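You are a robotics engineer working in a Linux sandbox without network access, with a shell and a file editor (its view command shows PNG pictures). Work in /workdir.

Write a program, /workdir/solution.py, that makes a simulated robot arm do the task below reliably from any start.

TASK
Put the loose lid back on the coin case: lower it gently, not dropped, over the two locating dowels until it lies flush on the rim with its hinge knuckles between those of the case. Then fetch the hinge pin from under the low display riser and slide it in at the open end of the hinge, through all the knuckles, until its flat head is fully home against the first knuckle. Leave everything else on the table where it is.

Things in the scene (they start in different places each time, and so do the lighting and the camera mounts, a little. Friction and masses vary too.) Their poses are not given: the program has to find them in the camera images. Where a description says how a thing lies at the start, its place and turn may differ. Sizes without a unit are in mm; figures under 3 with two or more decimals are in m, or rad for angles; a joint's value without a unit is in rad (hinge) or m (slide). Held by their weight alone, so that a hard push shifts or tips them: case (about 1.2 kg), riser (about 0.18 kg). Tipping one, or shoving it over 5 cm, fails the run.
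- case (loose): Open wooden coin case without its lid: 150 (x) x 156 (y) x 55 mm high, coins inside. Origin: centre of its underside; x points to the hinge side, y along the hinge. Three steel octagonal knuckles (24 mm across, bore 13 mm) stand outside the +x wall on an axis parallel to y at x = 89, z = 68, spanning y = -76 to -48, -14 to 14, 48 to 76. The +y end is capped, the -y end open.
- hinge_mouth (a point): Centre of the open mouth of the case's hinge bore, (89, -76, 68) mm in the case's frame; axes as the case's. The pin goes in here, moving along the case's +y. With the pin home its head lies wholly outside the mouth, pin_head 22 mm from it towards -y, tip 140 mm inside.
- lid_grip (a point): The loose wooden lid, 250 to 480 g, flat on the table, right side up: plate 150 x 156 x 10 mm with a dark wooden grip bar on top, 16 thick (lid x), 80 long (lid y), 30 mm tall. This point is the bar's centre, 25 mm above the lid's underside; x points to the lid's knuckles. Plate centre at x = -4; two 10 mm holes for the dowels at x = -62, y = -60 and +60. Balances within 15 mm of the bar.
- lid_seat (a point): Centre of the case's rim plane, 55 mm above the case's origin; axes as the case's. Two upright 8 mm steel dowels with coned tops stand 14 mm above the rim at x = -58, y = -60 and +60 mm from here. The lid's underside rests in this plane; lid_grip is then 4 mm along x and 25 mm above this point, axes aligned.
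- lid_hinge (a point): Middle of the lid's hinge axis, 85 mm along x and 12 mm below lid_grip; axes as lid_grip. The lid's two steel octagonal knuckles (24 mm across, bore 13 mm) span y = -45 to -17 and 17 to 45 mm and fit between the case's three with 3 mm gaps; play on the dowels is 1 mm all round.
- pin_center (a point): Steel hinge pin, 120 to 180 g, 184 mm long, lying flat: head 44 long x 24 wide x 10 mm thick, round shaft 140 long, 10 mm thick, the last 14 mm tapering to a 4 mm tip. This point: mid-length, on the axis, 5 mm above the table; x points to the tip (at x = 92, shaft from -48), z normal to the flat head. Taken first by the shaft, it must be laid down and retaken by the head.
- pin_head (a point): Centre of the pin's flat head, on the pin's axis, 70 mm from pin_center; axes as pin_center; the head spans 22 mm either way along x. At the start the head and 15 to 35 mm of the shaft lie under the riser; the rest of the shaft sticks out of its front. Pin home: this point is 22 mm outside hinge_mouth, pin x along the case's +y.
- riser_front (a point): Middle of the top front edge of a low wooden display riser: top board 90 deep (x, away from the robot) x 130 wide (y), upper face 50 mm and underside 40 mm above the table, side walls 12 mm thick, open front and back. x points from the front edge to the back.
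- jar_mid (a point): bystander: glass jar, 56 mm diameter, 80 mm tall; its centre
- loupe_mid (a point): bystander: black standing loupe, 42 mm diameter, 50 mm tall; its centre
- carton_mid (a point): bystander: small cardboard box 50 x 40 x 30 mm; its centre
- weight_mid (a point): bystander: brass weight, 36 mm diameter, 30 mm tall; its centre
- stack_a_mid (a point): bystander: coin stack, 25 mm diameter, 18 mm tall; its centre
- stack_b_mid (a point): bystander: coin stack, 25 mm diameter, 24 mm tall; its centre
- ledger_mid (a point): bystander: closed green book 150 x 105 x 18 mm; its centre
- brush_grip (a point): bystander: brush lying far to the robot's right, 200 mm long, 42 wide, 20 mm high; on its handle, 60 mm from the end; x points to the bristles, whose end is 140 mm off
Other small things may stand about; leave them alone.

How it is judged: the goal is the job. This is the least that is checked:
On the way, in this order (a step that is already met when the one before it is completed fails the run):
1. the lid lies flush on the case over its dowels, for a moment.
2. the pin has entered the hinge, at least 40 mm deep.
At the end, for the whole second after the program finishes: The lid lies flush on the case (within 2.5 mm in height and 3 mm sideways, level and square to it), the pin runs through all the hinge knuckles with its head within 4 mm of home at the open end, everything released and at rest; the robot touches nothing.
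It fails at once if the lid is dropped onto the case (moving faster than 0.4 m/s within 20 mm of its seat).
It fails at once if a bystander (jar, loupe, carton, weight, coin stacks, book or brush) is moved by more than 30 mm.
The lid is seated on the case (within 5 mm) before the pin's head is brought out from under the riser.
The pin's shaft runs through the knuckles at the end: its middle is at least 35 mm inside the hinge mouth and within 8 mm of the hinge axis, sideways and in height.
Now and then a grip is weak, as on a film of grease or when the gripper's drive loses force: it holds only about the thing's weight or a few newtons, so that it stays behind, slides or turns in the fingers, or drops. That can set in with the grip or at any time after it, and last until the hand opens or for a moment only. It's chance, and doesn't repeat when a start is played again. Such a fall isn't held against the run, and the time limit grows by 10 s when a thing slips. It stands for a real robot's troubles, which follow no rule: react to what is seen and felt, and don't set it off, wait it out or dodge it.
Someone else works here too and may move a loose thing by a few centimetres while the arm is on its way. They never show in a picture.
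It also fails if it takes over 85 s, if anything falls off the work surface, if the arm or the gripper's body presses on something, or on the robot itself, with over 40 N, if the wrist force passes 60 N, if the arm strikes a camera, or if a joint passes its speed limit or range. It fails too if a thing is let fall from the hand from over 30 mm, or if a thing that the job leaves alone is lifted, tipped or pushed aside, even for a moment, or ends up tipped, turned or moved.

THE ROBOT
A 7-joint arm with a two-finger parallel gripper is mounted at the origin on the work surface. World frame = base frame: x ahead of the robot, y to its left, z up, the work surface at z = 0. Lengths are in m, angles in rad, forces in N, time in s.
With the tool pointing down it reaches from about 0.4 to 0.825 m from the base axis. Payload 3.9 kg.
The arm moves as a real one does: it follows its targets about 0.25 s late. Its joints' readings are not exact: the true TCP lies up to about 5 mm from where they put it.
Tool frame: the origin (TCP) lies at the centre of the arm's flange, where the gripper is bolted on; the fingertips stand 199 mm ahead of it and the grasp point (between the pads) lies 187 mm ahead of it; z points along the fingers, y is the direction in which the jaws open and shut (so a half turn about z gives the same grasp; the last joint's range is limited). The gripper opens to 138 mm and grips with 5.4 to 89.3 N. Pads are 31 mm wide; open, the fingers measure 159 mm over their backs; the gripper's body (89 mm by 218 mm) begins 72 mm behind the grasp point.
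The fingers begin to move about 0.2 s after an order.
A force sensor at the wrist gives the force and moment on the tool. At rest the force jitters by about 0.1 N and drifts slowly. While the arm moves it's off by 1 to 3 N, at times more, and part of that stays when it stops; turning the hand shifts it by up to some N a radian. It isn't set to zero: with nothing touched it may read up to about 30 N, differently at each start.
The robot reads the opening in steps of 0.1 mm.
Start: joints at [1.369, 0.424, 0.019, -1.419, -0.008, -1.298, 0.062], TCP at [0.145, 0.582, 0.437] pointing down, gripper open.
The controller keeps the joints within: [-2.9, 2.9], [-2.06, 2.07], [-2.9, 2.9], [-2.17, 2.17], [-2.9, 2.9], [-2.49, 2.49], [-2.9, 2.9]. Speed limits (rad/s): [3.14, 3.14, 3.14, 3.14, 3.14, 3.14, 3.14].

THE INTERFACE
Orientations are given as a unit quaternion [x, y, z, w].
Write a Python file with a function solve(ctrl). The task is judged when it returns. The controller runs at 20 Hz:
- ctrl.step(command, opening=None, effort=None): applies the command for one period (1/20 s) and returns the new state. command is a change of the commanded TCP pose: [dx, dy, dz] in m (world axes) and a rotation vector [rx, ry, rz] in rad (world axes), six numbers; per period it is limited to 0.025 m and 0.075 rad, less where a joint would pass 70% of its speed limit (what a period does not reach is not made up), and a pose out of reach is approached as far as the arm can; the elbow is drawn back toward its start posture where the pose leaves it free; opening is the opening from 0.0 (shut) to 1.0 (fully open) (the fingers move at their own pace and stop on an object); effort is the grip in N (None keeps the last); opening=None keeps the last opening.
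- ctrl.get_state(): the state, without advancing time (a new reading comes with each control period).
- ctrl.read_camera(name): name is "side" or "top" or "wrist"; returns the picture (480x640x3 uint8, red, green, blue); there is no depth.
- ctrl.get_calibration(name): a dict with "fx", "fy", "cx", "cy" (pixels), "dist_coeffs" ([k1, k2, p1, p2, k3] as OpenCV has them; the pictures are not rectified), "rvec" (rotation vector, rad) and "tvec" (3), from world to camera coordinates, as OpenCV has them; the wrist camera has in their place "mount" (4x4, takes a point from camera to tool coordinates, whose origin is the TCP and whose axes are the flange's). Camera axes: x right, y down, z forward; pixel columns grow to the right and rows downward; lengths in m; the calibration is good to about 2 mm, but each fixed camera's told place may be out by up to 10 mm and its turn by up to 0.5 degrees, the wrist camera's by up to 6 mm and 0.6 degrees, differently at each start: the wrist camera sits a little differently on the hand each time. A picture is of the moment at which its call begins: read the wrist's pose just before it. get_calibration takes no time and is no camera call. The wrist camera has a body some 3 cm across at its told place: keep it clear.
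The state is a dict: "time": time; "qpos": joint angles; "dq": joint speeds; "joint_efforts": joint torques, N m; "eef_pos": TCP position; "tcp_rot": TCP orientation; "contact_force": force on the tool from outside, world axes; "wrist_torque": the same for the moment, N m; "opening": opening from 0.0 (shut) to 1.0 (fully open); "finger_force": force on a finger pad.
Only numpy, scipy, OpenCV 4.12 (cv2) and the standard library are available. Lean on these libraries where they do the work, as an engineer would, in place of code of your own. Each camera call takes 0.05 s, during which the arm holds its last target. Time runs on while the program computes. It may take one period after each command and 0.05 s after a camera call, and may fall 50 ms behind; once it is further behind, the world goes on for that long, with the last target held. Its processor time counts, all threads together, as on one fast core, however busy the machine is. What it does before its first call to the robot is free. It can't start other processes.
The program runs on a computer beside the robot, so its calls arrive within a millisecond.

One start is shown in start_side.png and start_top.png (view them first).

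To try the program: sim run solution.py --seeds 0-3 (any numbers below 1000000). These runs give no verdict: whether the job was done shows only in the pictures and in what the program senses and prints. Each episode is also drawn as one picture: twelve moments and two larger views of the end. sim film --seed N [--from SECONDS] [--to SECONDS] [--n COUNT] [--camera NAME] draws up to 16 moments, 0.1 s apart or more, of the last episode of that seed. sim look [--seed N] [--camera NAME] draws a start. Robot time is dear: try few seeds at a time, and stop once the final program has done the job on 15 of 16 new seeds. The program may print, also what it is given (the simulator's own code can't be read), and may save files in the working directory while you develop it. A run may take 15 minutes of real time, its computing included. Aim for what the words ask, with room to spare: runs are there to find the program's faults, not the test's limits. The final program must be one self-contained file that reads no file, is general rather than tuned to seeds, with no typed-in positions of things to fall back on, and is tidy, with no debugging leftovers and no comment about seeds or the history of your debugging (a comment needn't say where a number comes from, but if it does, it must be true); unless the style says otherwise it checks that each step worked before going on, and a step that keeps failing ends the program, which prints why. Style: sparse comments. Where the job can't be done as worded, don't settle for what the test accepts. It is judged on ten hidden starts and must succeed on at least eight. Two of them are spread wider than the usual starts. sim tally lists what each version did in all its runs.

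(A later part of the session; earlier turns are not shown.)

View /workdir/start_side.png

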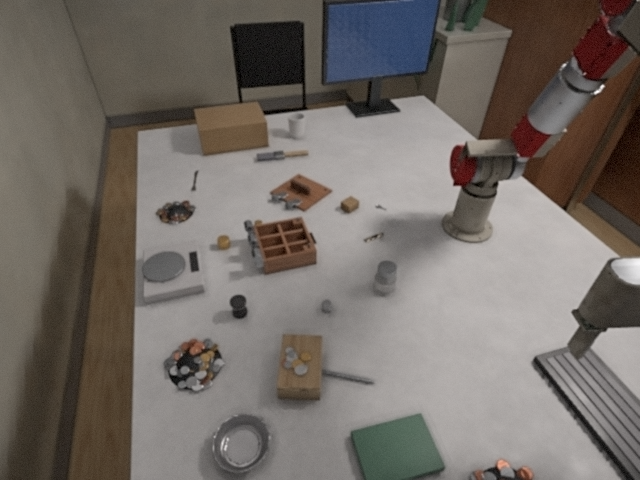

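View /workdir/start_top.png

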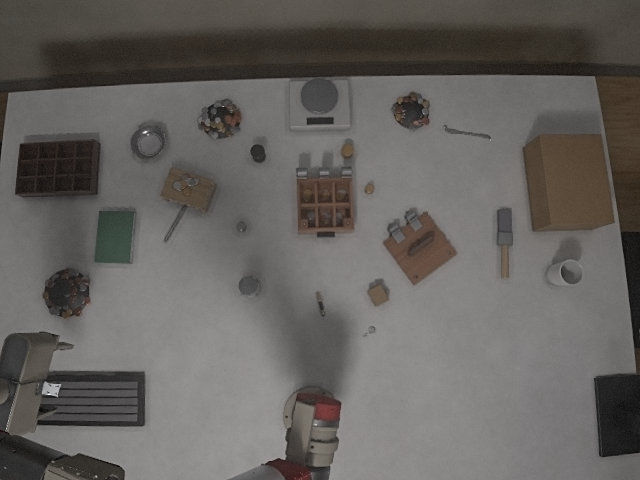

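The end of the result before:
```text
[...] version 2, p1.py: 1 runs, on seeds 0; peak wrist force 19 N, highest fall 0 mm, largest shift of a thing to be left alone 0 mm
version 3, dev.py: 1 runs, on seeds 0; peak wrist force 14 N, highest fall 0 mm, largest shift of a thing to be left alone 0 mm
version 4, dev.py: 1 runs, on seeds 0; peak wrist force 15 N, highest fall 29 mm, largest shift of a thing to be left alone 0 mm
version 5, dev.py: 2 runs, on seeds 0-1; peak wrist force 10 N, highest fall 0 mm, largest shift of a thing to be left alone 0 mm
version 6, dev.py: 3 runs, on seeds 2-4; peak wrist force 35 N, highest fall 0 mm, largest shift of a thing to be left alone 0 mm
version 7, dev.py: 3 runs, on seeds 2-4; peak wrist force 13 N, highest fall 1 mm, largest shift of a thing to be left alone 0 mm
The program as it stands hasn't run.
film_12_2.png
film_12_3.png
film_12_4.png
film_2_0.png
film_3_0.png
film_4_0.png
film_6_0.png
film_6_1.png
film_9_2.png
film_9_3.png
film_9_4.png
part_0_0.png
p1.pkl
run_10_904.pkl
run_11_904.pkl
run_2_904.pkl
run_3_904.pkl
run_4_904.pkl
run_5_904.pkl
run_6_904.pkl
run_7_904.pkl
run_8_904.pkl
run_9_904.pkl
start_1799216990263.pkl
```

View /workdir/pics/film_12_4.png

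View /workdir/pics/film_12_2.png

```bash
cd /workdir && cat rp.py push.py; for n in 9 10 11; do python3 - <<EOF
from rp import *
import numpy as np
r=Rp($n)
def _f(a):
    if isinstance(a,np.ndarray): return '['+' '.join('%.1f'%(v*1e3) for v in a)+']'
    if isinstance(a,float): return '%.4g'%a
    if isinstance(a,tuple): return ' '.join(map(_f,a))
    return str(a)
print('RUN $n')
for t,i,a in r.d['logs']:
    if a[0]!='push': print('%.1f #%d'%(t,i),*map(_f,a))
EOF
done
```

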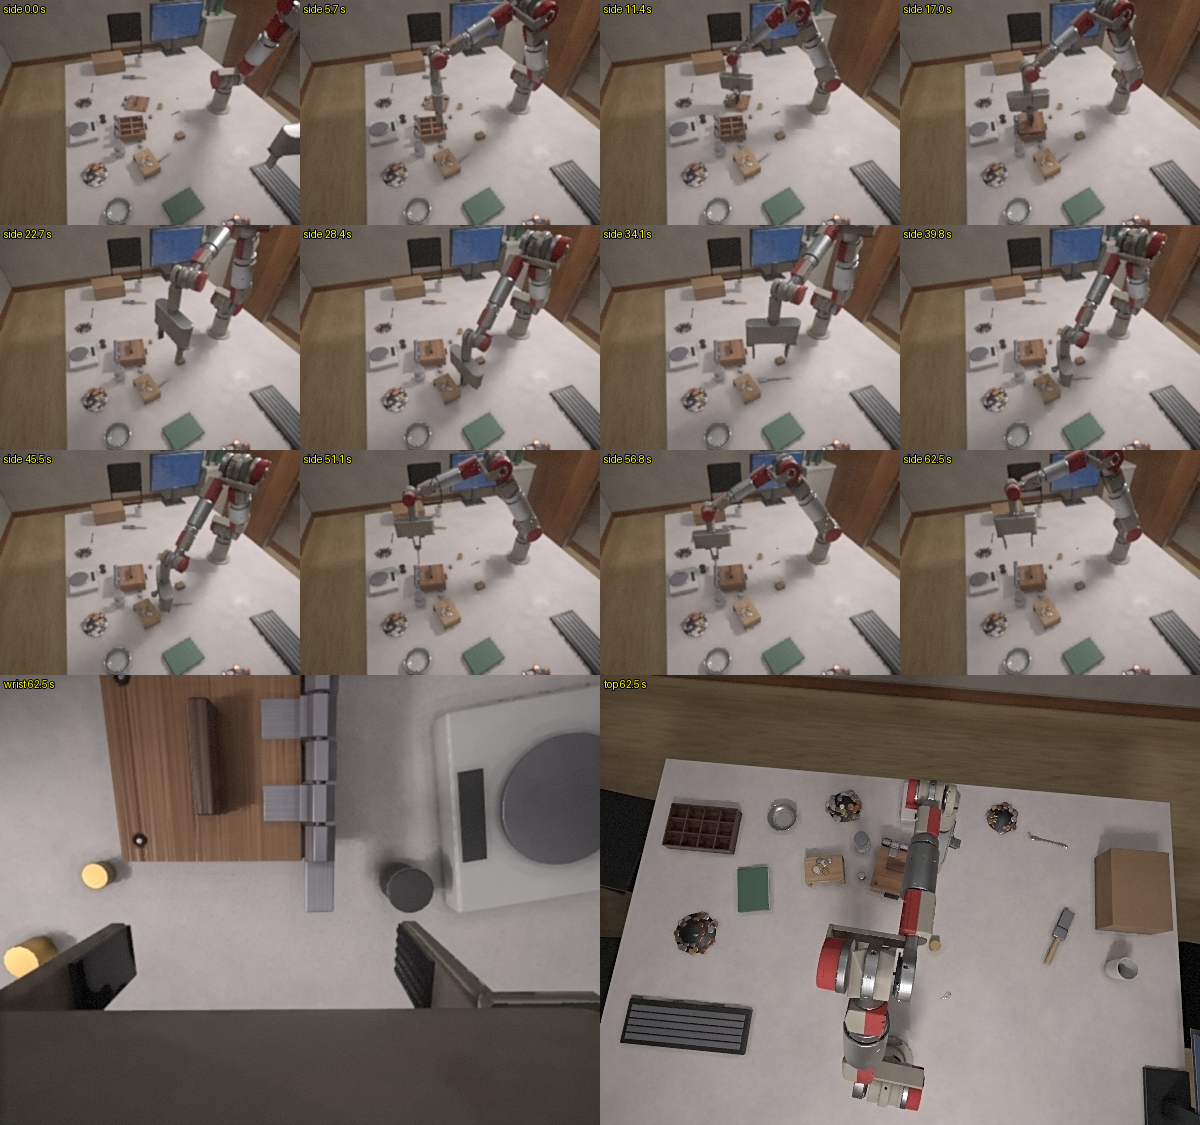

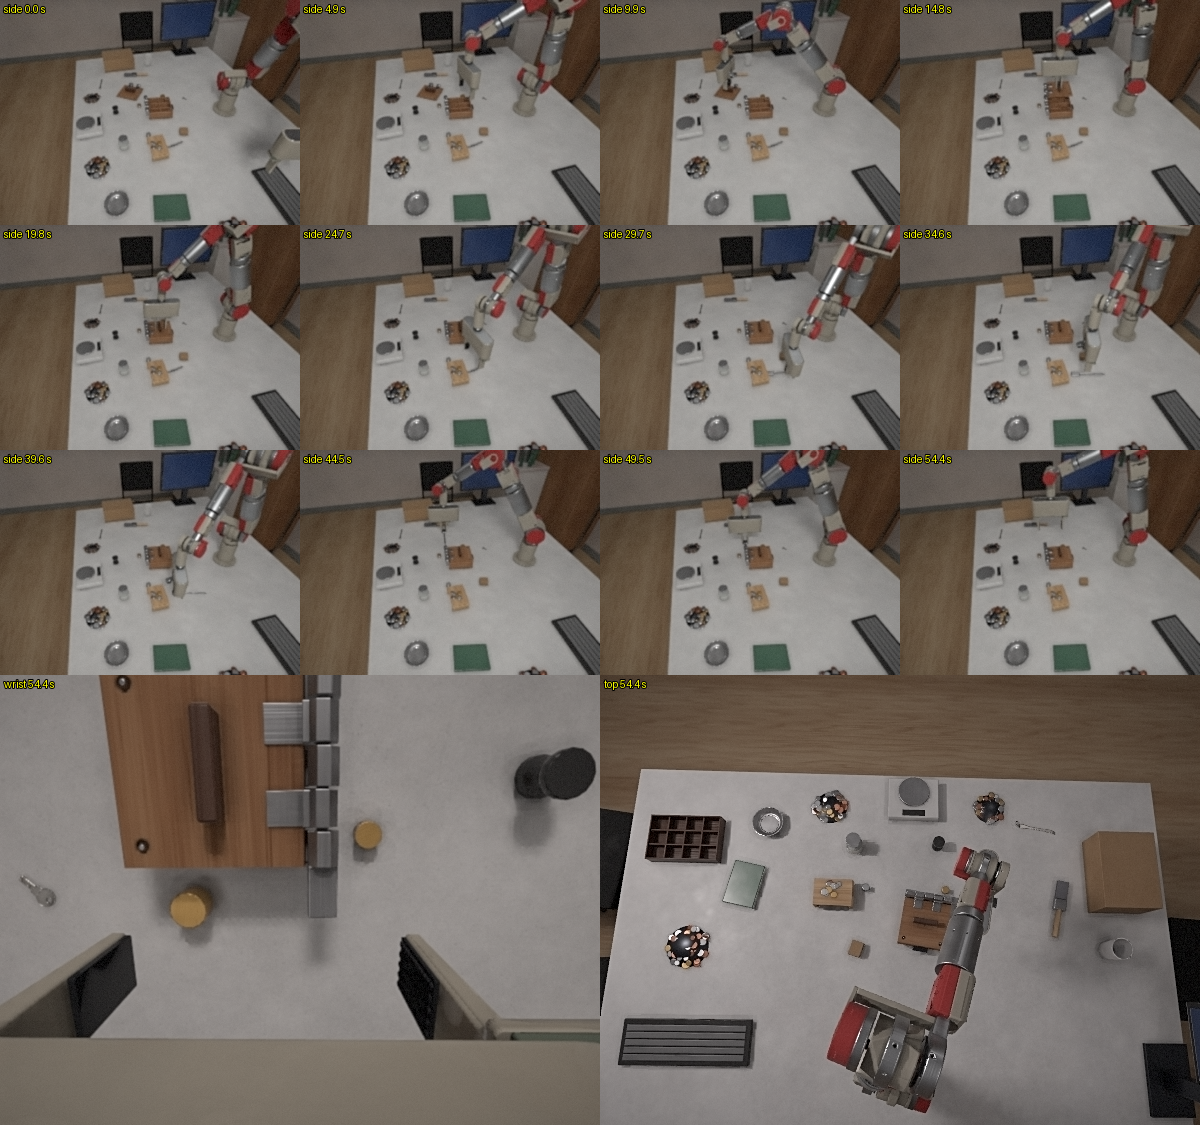

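```text
from core import *
import core,pickle,time,glob
np.set_printoptions(precision=2,suppress=True,linewidth=220)
cv2.setNumThreads(1)
class Rp:
    def __init__(s,n):
        s.d=pickle.load(open(glob.glob(f'd/run_{n}_*')[0],'rb'));s.i=0;s.j=Job(s);s.m0=s.j.wrist.mount.copy()
        for t,i,a in s.d['logs']:
            if a[0]=='calibration': s.j.wrist.mount=s.m0@pose(*a[2])
    def get_calibration(s,n): return s.d['cal'][n]
    def read_camera(s,n): return s.d['pics'][s.i][2]
    def get_state(s): return s.d['pics'][s.i][1]
    def view(s,i): s.i=i; return s.j.look()
    def logs(s,k): return [(i,a) for t,i,a in s.d['logs'] if a[0]==k]
from rp import *
import sys
r=Rp(sys.argv[1])
L=r.logs('push')
for i,a in L[:-12:int(sys.argv[2]) if len(sys.argv)>2 else 4]+L[-12:]: print(a[1]*1e3,*a[2:])
RUN 9
0.0 #0 lid 1 [587.4 -426.8 0.0 -0.0 -0.0 -2281.9]
0.0 #0 case 1 [565.5 38.3 0.0 0.0 0.0 34.4]
0.0 #0 riser 1 [520.1 446.7 0.0 -0.0 0.0 325.0]
3.0 #1 case 1 [563.7 47.4 3.5 -0.1 0.3 39.0]
4.9 #2 case 1 [563.5 48.6 3.1 -0.1 0.4 39.5]
6.8 #3 case 1 [564.4 49.9 3.2 0.2 -0.2 39.8]
6.8 #3 calibration 0.2298 [-1.1 0.3 1.7 5.5 4.5 4.3] [0.0 -1.4 1.4 -2.2 -0.5 -3.5]
8.9 #4 lid 0.9953 [576.0 -392.9 0.8 -4.1 0.4 -2274.6] [-4.5 -441.5 -56.6 -1.8 1.1 -2310.9]
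10.0 #5 lid 1 [575.7 -393.0 0.9 -0.1 -0.0 -2275.7]
12.4 #6 held lid 0.9485 [-0.3 -0.1 -0.3 1.8 0.3 0.6] [0.1 0.3 -19.0 -0.0 -0.0 -1571.4]
15.0 #7 held lid 0.6573 [0.1 0.2 -0.1 2.6 7.0 -0.9] [0.3 0.3 -19.0 6.4 -0.2 -1572.0]
15.0 #7 case 1 [564.2 48.1 1.4 -2.2 -0.6 34.6]
18.9 #7 settled [0.2 0.9 27.7 1.5 0.1 0.3]
21.2 #7 contact -0.0003817 [-0.0 1.0 -0.4 -2.3 0.0 -0.7]
22.9 #8 lid 0.9951 [563.4 48.5 55.9 0.6 1.4 34.9] [-0.8 0.3 -0.4 2.9 1.9 0.3]
24.8 #9 riser 1 [516.4 456.6 0.7 0.0 0.0 326.3]
24.8 #9 pin 0.7957 0.5192 [517.4 458.8 1.4 -0.0 0.0 3394.2] [0.7 -12.4 1.4 -0.0 0.0 -72.3]
24.8 #9 draw 0.12 2.599 0.13 0 -0.15 2.5 0.01376
26.5 #10 riser 1 [516.7 456.5 -0.1 0.0 0.0 326.6]
26.5 #10 pin 0.7897 0.496 [518.0 456.9 1.4 -0.0 0.0 3382.5] [-0.1 2.1 0.0 -0.0 0.0 -11.7]
29.8 #10 table 0.0006173 0.001376 [-0.0 0.3 0.0 -0.1 0.2 0.5]
37.2 #11 pin 0.8098 0.5119 [393.6 424.0 1.4 -0.0 0.0 3224.3] [-1.8 2.6 0.0 -0.0 0.0 -19.9]
41.0 #11 table 0.000644 0.001376 [0.2 -0.2 0.0 0.5 -0.4 0.9]
42.5 #12 held pin 0.4159 [-0.1 0.9 -0.5 -0.3 0.6 -9.9] [-0.3] False
45.2 #13 held pin 0.7301 [-0.5 0.5 -0.5 -0.3 0.6 -3.5] [0.1] False
45.2 #13 lid 1 [563.5 48.8 55.9 0.7 1.3 35.6]
45.2 #13 lid moved [0.1 0.3 -0.0 0.1 -0.1 0.6]
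47.9 #14 held pin 0.6875 [-0.5 0.3 -0.5 -0.3 0.6 -1.0] [0.2] False
53.8 #14 slid -0.001739
53.8 #15 lid 1 [563.4 48.2 55.9 0.7 1.2 35.2]
53.8 #15 lid moved [-0.1 -0.6 0.0 -0.1 -0.1 -0.4]
53.8 #15 from home -0.0011 8.432e-06
55.6 #16 lid 1 [563.3 48.8 56.0 0.7 1.1 35.5]
55.6 #16 lid moved [-0.1 0.6 0.0 0.0 -0.1 0.3]
55.6 #16 head 0.5789 [-0.5 0.0 0.0 -0.0 0.0 0.0]
55.6 #16 trim [0.0 0.0 0.0 0.0 0.0 0.0]
RUN 10
0.0 #0 lid 1 [599.3 -334.6 0.0 -0.0 -0.0 -2162.4]
0.0 #0 case 1 [443.7 -89.2 0.0 -0.0 0.0 -173.0]
0.0 #0 riser 1 [546.1 220.2 0.0 0.0 0.0 -12.3]
3.1 #1 case 1 [437.7 -91.5 -0.3 0.1 -0.1 -161.9]
5.0 #2 case 1 [431.6 -88.4 -0.6 -0.0 -0.2 -162.8]
7.0 #3 case 1 [432.7 -81.5 -0.7 -0.2 0.1 -161.8]
7.0 #3 calibration 0.2304 [-0.9 -4.0 -1.8 2.9 -3.4 -1.4] [4.5 -3.7 -0.0 -0.4 -1.6 0.4]
8.6 #4 lid 1 [611.3 -337.8 -0.0 -3.1 -5.3 -2153.4] [213.0 -220.6 -55.4 -1.8 -4.1 -1992.0]
9.8 #5 lid 1 [611.2 -337.7 -0.0 -0.0 0.1 -2155.7]
12.2 #6 held lid 0.9776 [-0.4 -0.3 -0.4 1.9 -0.5 -2.6] [-0.3 0.4 -19.1 -0.1 0.2 -1573.6]
14.6 #7 held lid 0.7164 [0.1 0.1 0.2 2.0 1.6 0.6] [-0.1 0.4 -18.7 0.0 0.1 -1572.7]
14.6 #7 case 1 [436.0 -86.1 -0.0 -0.6 -1.5 -161.8]
16.2 #7 settled [-0.1 0.1 42.9 0.0 -0.0 -1.1]
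19.2 #7 contact -0.0002586 [-0.1 0.9 -0.3 -2.3 -0.1 -0.4]
20.9 #8 lid 0.9754 [435.3 -86.0 54.9 1.5 1.3 -162.2] [-0.6 -0.0 -0.1 1.6 3.2 -0.3]
22.9 #9 riser 1 [535.8 222.8 -2.5 -0.0 0.0 -11.0]
22.9 #9 pin 0.7651 0.5729 [545.7 230.8 -0.0 -0.0 0.0 3335.2] [2.6 -10.6 -0.0 0.0 0.0 205.9]
22.9 #9 draw 0.1 1.823 0.1 -0.03 -0.45 1 0.05287
24.6 #10 riser 1 [536.1 222.4 -2.5 0.2 0.1 -11.2]
24.6 #10 pin 0.7311 0.467 [543.5 229.0 -0.0 -0.0 0.0 3331.5] [2.5 1.3 0.0 -0.0 0.0 -3.7]
27.7 #10 table 0.000475 -1.535e-05 [-0.1 0.3 0.0 0.0 0.1 -0.0]
34.7 #11 pin 0.8248 0.5956 [439.0 237.6 -0.0 -0.0 0.0 2885.8] [1.9 4.0 0.0 -0.0 0.0 0.6]
38.0 #11 table 0.0004738 -1.535e-05 [0.2 -0.2 0.0 0.1 -0.1 0.4]
39.5 #12 held pin 0.5997 [2.3 0.3 0.0 3.3 -3.5 -15.3] [-1.5] False
42.0 #13 held pin 0.7155 [1.9 0.6 0.0 3.3 -3.5 -17.3] [-1.5] False
42.0 #13 lid 0.9936 [435.6 -85.4 54.8 1.6 1.2 -160.9]
42.0 #13 lid moved [0.3 0.7 -0.0 0.1 -0.1 1.3]
44.5 #14 held pin 0.5851 [1.9 0.6 0.0 3.3 -3.5 -17.3] [-1.5] False
51.1 #14 slid -0.0008718
51.1 #15 lid 1 [435.5 -85.9 54.8 1.6 1.1 -162.2]
51.1 #15 lid moved [-0.0 -0.6 0.0 0.1 -0.1 -1.3]
51.1 #15 from home -0.0001487 0.0006977
53.0 #16 lid 1 [435.4 -84.8 54.8 1.7 1.1 -152.4]
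53.0 #16 lid moved [-0.3 1.1 0.0 0.1 -0.0 9.8]
53.0 #16 head 0.4958 [-0.5 -1.0 0.0 -0.0 0.0 -0.0]
53.0 #16 trim [0.0 0.0 0.0 0.0 0.0 0.0]
RUN 11
0.0 #0 lid 1 [508.9 -202.4 -0.0 0.0 -0.0 -505.4]
0.0 #0 case 1 [609.6 33.4 0.0 -0.0 0.0 -181.2]
0.0 #0 riser 1 [600.9 282.8 0.0 -0.0 0.0 181.5]
3.1 #1 case 1 [616.9 34.1 -4.2 -0.0 -0.0 -155.3]
4.9 #2 case 1 [617.4 34.3 -4.1 0.1 -0.0 -155.0]
6.8 #3 case 1 [617.5 34.5 -4.2 0.2 -0.1 -155.3]
6.8 #3 calibration 0.1935 [-0.6 2.0 -2.3 4.6 2.1 2.9] [-0.0 -0.3 -1.6 0.2 -2.1 -2.3]
8.4 #4 lid 1 [519.2 -205.4 -2.3 0.2 -2.8 -487.8] [-59.4 -252.1 -55.5 0.4 -0.6 -330.2]
9.6 #5 lid 0.9832 [519.1 -205.7 -2.1 0.1 -0.0 -489.1]
11.9 #6 held lid 0.9683 [-0.1 -0.1 -0.0 3.2 5.7 1.8] [0.2 0.0 -18.5 0.3 0.5 1572.8]
13.8 #7 held lid 0.8254 [-0.0 -0.1 0.1 4.1 2.4 0.7] [0.3 -0.0 -18.5 0.2 0.8 1573.3]
13.8 #7 case 1 [617.3 33.8 -1.6 -0.1 -2.1 -157.8]
15.6 #7 settled [-0.3 -0.1 41.7 0.0 0.1 -0.2]
18.6 #7 contact -0.0004249 [0.2 -0.8 -0.4 2.6 -0.0 -1.7]
20.3 #8 lid 1 [616.2 34.0 52.7 1.6 -0.3 -159.0] [-1.0 -0.0 -0.7 1.4 2.1 -1.2]
22.7 #9 riser 1 [604.1 287.4 -3.5 -0.0 -0.0 196.9]
22.7 #9 pin 0.7779 0.4478 [608.2 313.8 -1.6 -0.0 0.0 3529.2] [-10.8 -29.1 -1.6 -0.0 0.0 206.0]
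22.7 #9 draw 0.1 1.029 0.12 0.015 -0.6 0.4 0.002754
24.2 #10 riser 1 [604.5 286.9 -3.4 -0.0 0.0 196.3]
24.2 #10 pin 0.7997 0.4664 [604.4 313.3 -1.6 -0.0 0.0 3545.2] [3.8 -1.0 0.0 -0.0 0.0 16.0]
27.2 #10 table 0.0005828 -0.001604 [-0.3 0.3 0.0 -0.1 0.3 0.7]
31.9 #11 riser 1 [604.2 287.6 -3.5 0.0 0.0 197.5]
31.9 #11 pin 0.6167 0.2886 [717.6 378.7 -1.6 -0.0 0.0 3305.2] [-129.8 -15.7 0.0 -0.0 0.0 -240.0]
31.9 #11 pin 0.8345 0.4805 [507.7 256.6 -1.6 -0.0 0.0 2936.0] [111.2 14.1 0.0 -0.0 0.0 -609.2]
35.6 #12 pin 0.8589 0.406 [506.4 254.0 -1.6 -0.0 0.0 2926.1] [0.7 2.8 0.0 -0.0 0.0 -9.9]
39.0 #12 table 0.0006364 -0.001604 [0.5 0.1 0.0 0.6 -0.6 0.3]
42.9 #13 pin 0.8491 0.4083 [506.7 257.1 -1.6 -0.0 0.0 2919.4] [0.3 -0.8 -2.2 -0.0 0.0 -6.2]
46.2 #13 table 0.0006311 -0.001604 [-0.2 0.2 0.0 -0.1 0.1 1.4]
47.6 #14 held pin 0.5184 [3.6 -0.1 0.1 3.0 -2.2 15.3] [1.8] False
50.0 #15 held pin 0.6883 [3.4 0.2 0.1 3.0 -2.2 12.3] [1.7] False
50.0 #15 lid 0.9936 [615.8 33.9 52.7 1.8 -0.4 -157.8]
50.0 #15 lid moved [-0.3 -0.1 0.0 0.1 -0.1 1.2]
52.5 #16 held pin 0.6697 [3.4 0.2 0.1 3.0 -2.2 13.3] [1.8] False
59.2 #16 slid -8.155e-05
59.2 #17 lid 1 [615.5 33.1 52.7 1.7 -0.4 -158.8]
59.2 #17 lid moved [-0.2 -0.8 0.0 -0.1 -0.1 -1.0]
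59.2 #17 from home 0.0008371 0.0001757
61.0 #18 lid 1 [615.6 33.8 52.7 1.8 -0.4 -158.9]
61.0 #18 lid moved [-0.0 0.7 -0.0 0.1 0.1 -0.1]
61.0 #18 head 0.5259 [-0.5 -2.0 0.0 -0.0 0.0 0.0]
61.0 #18 trim [0.0 0.0 0.0 0.0 0.0 0.0]
```

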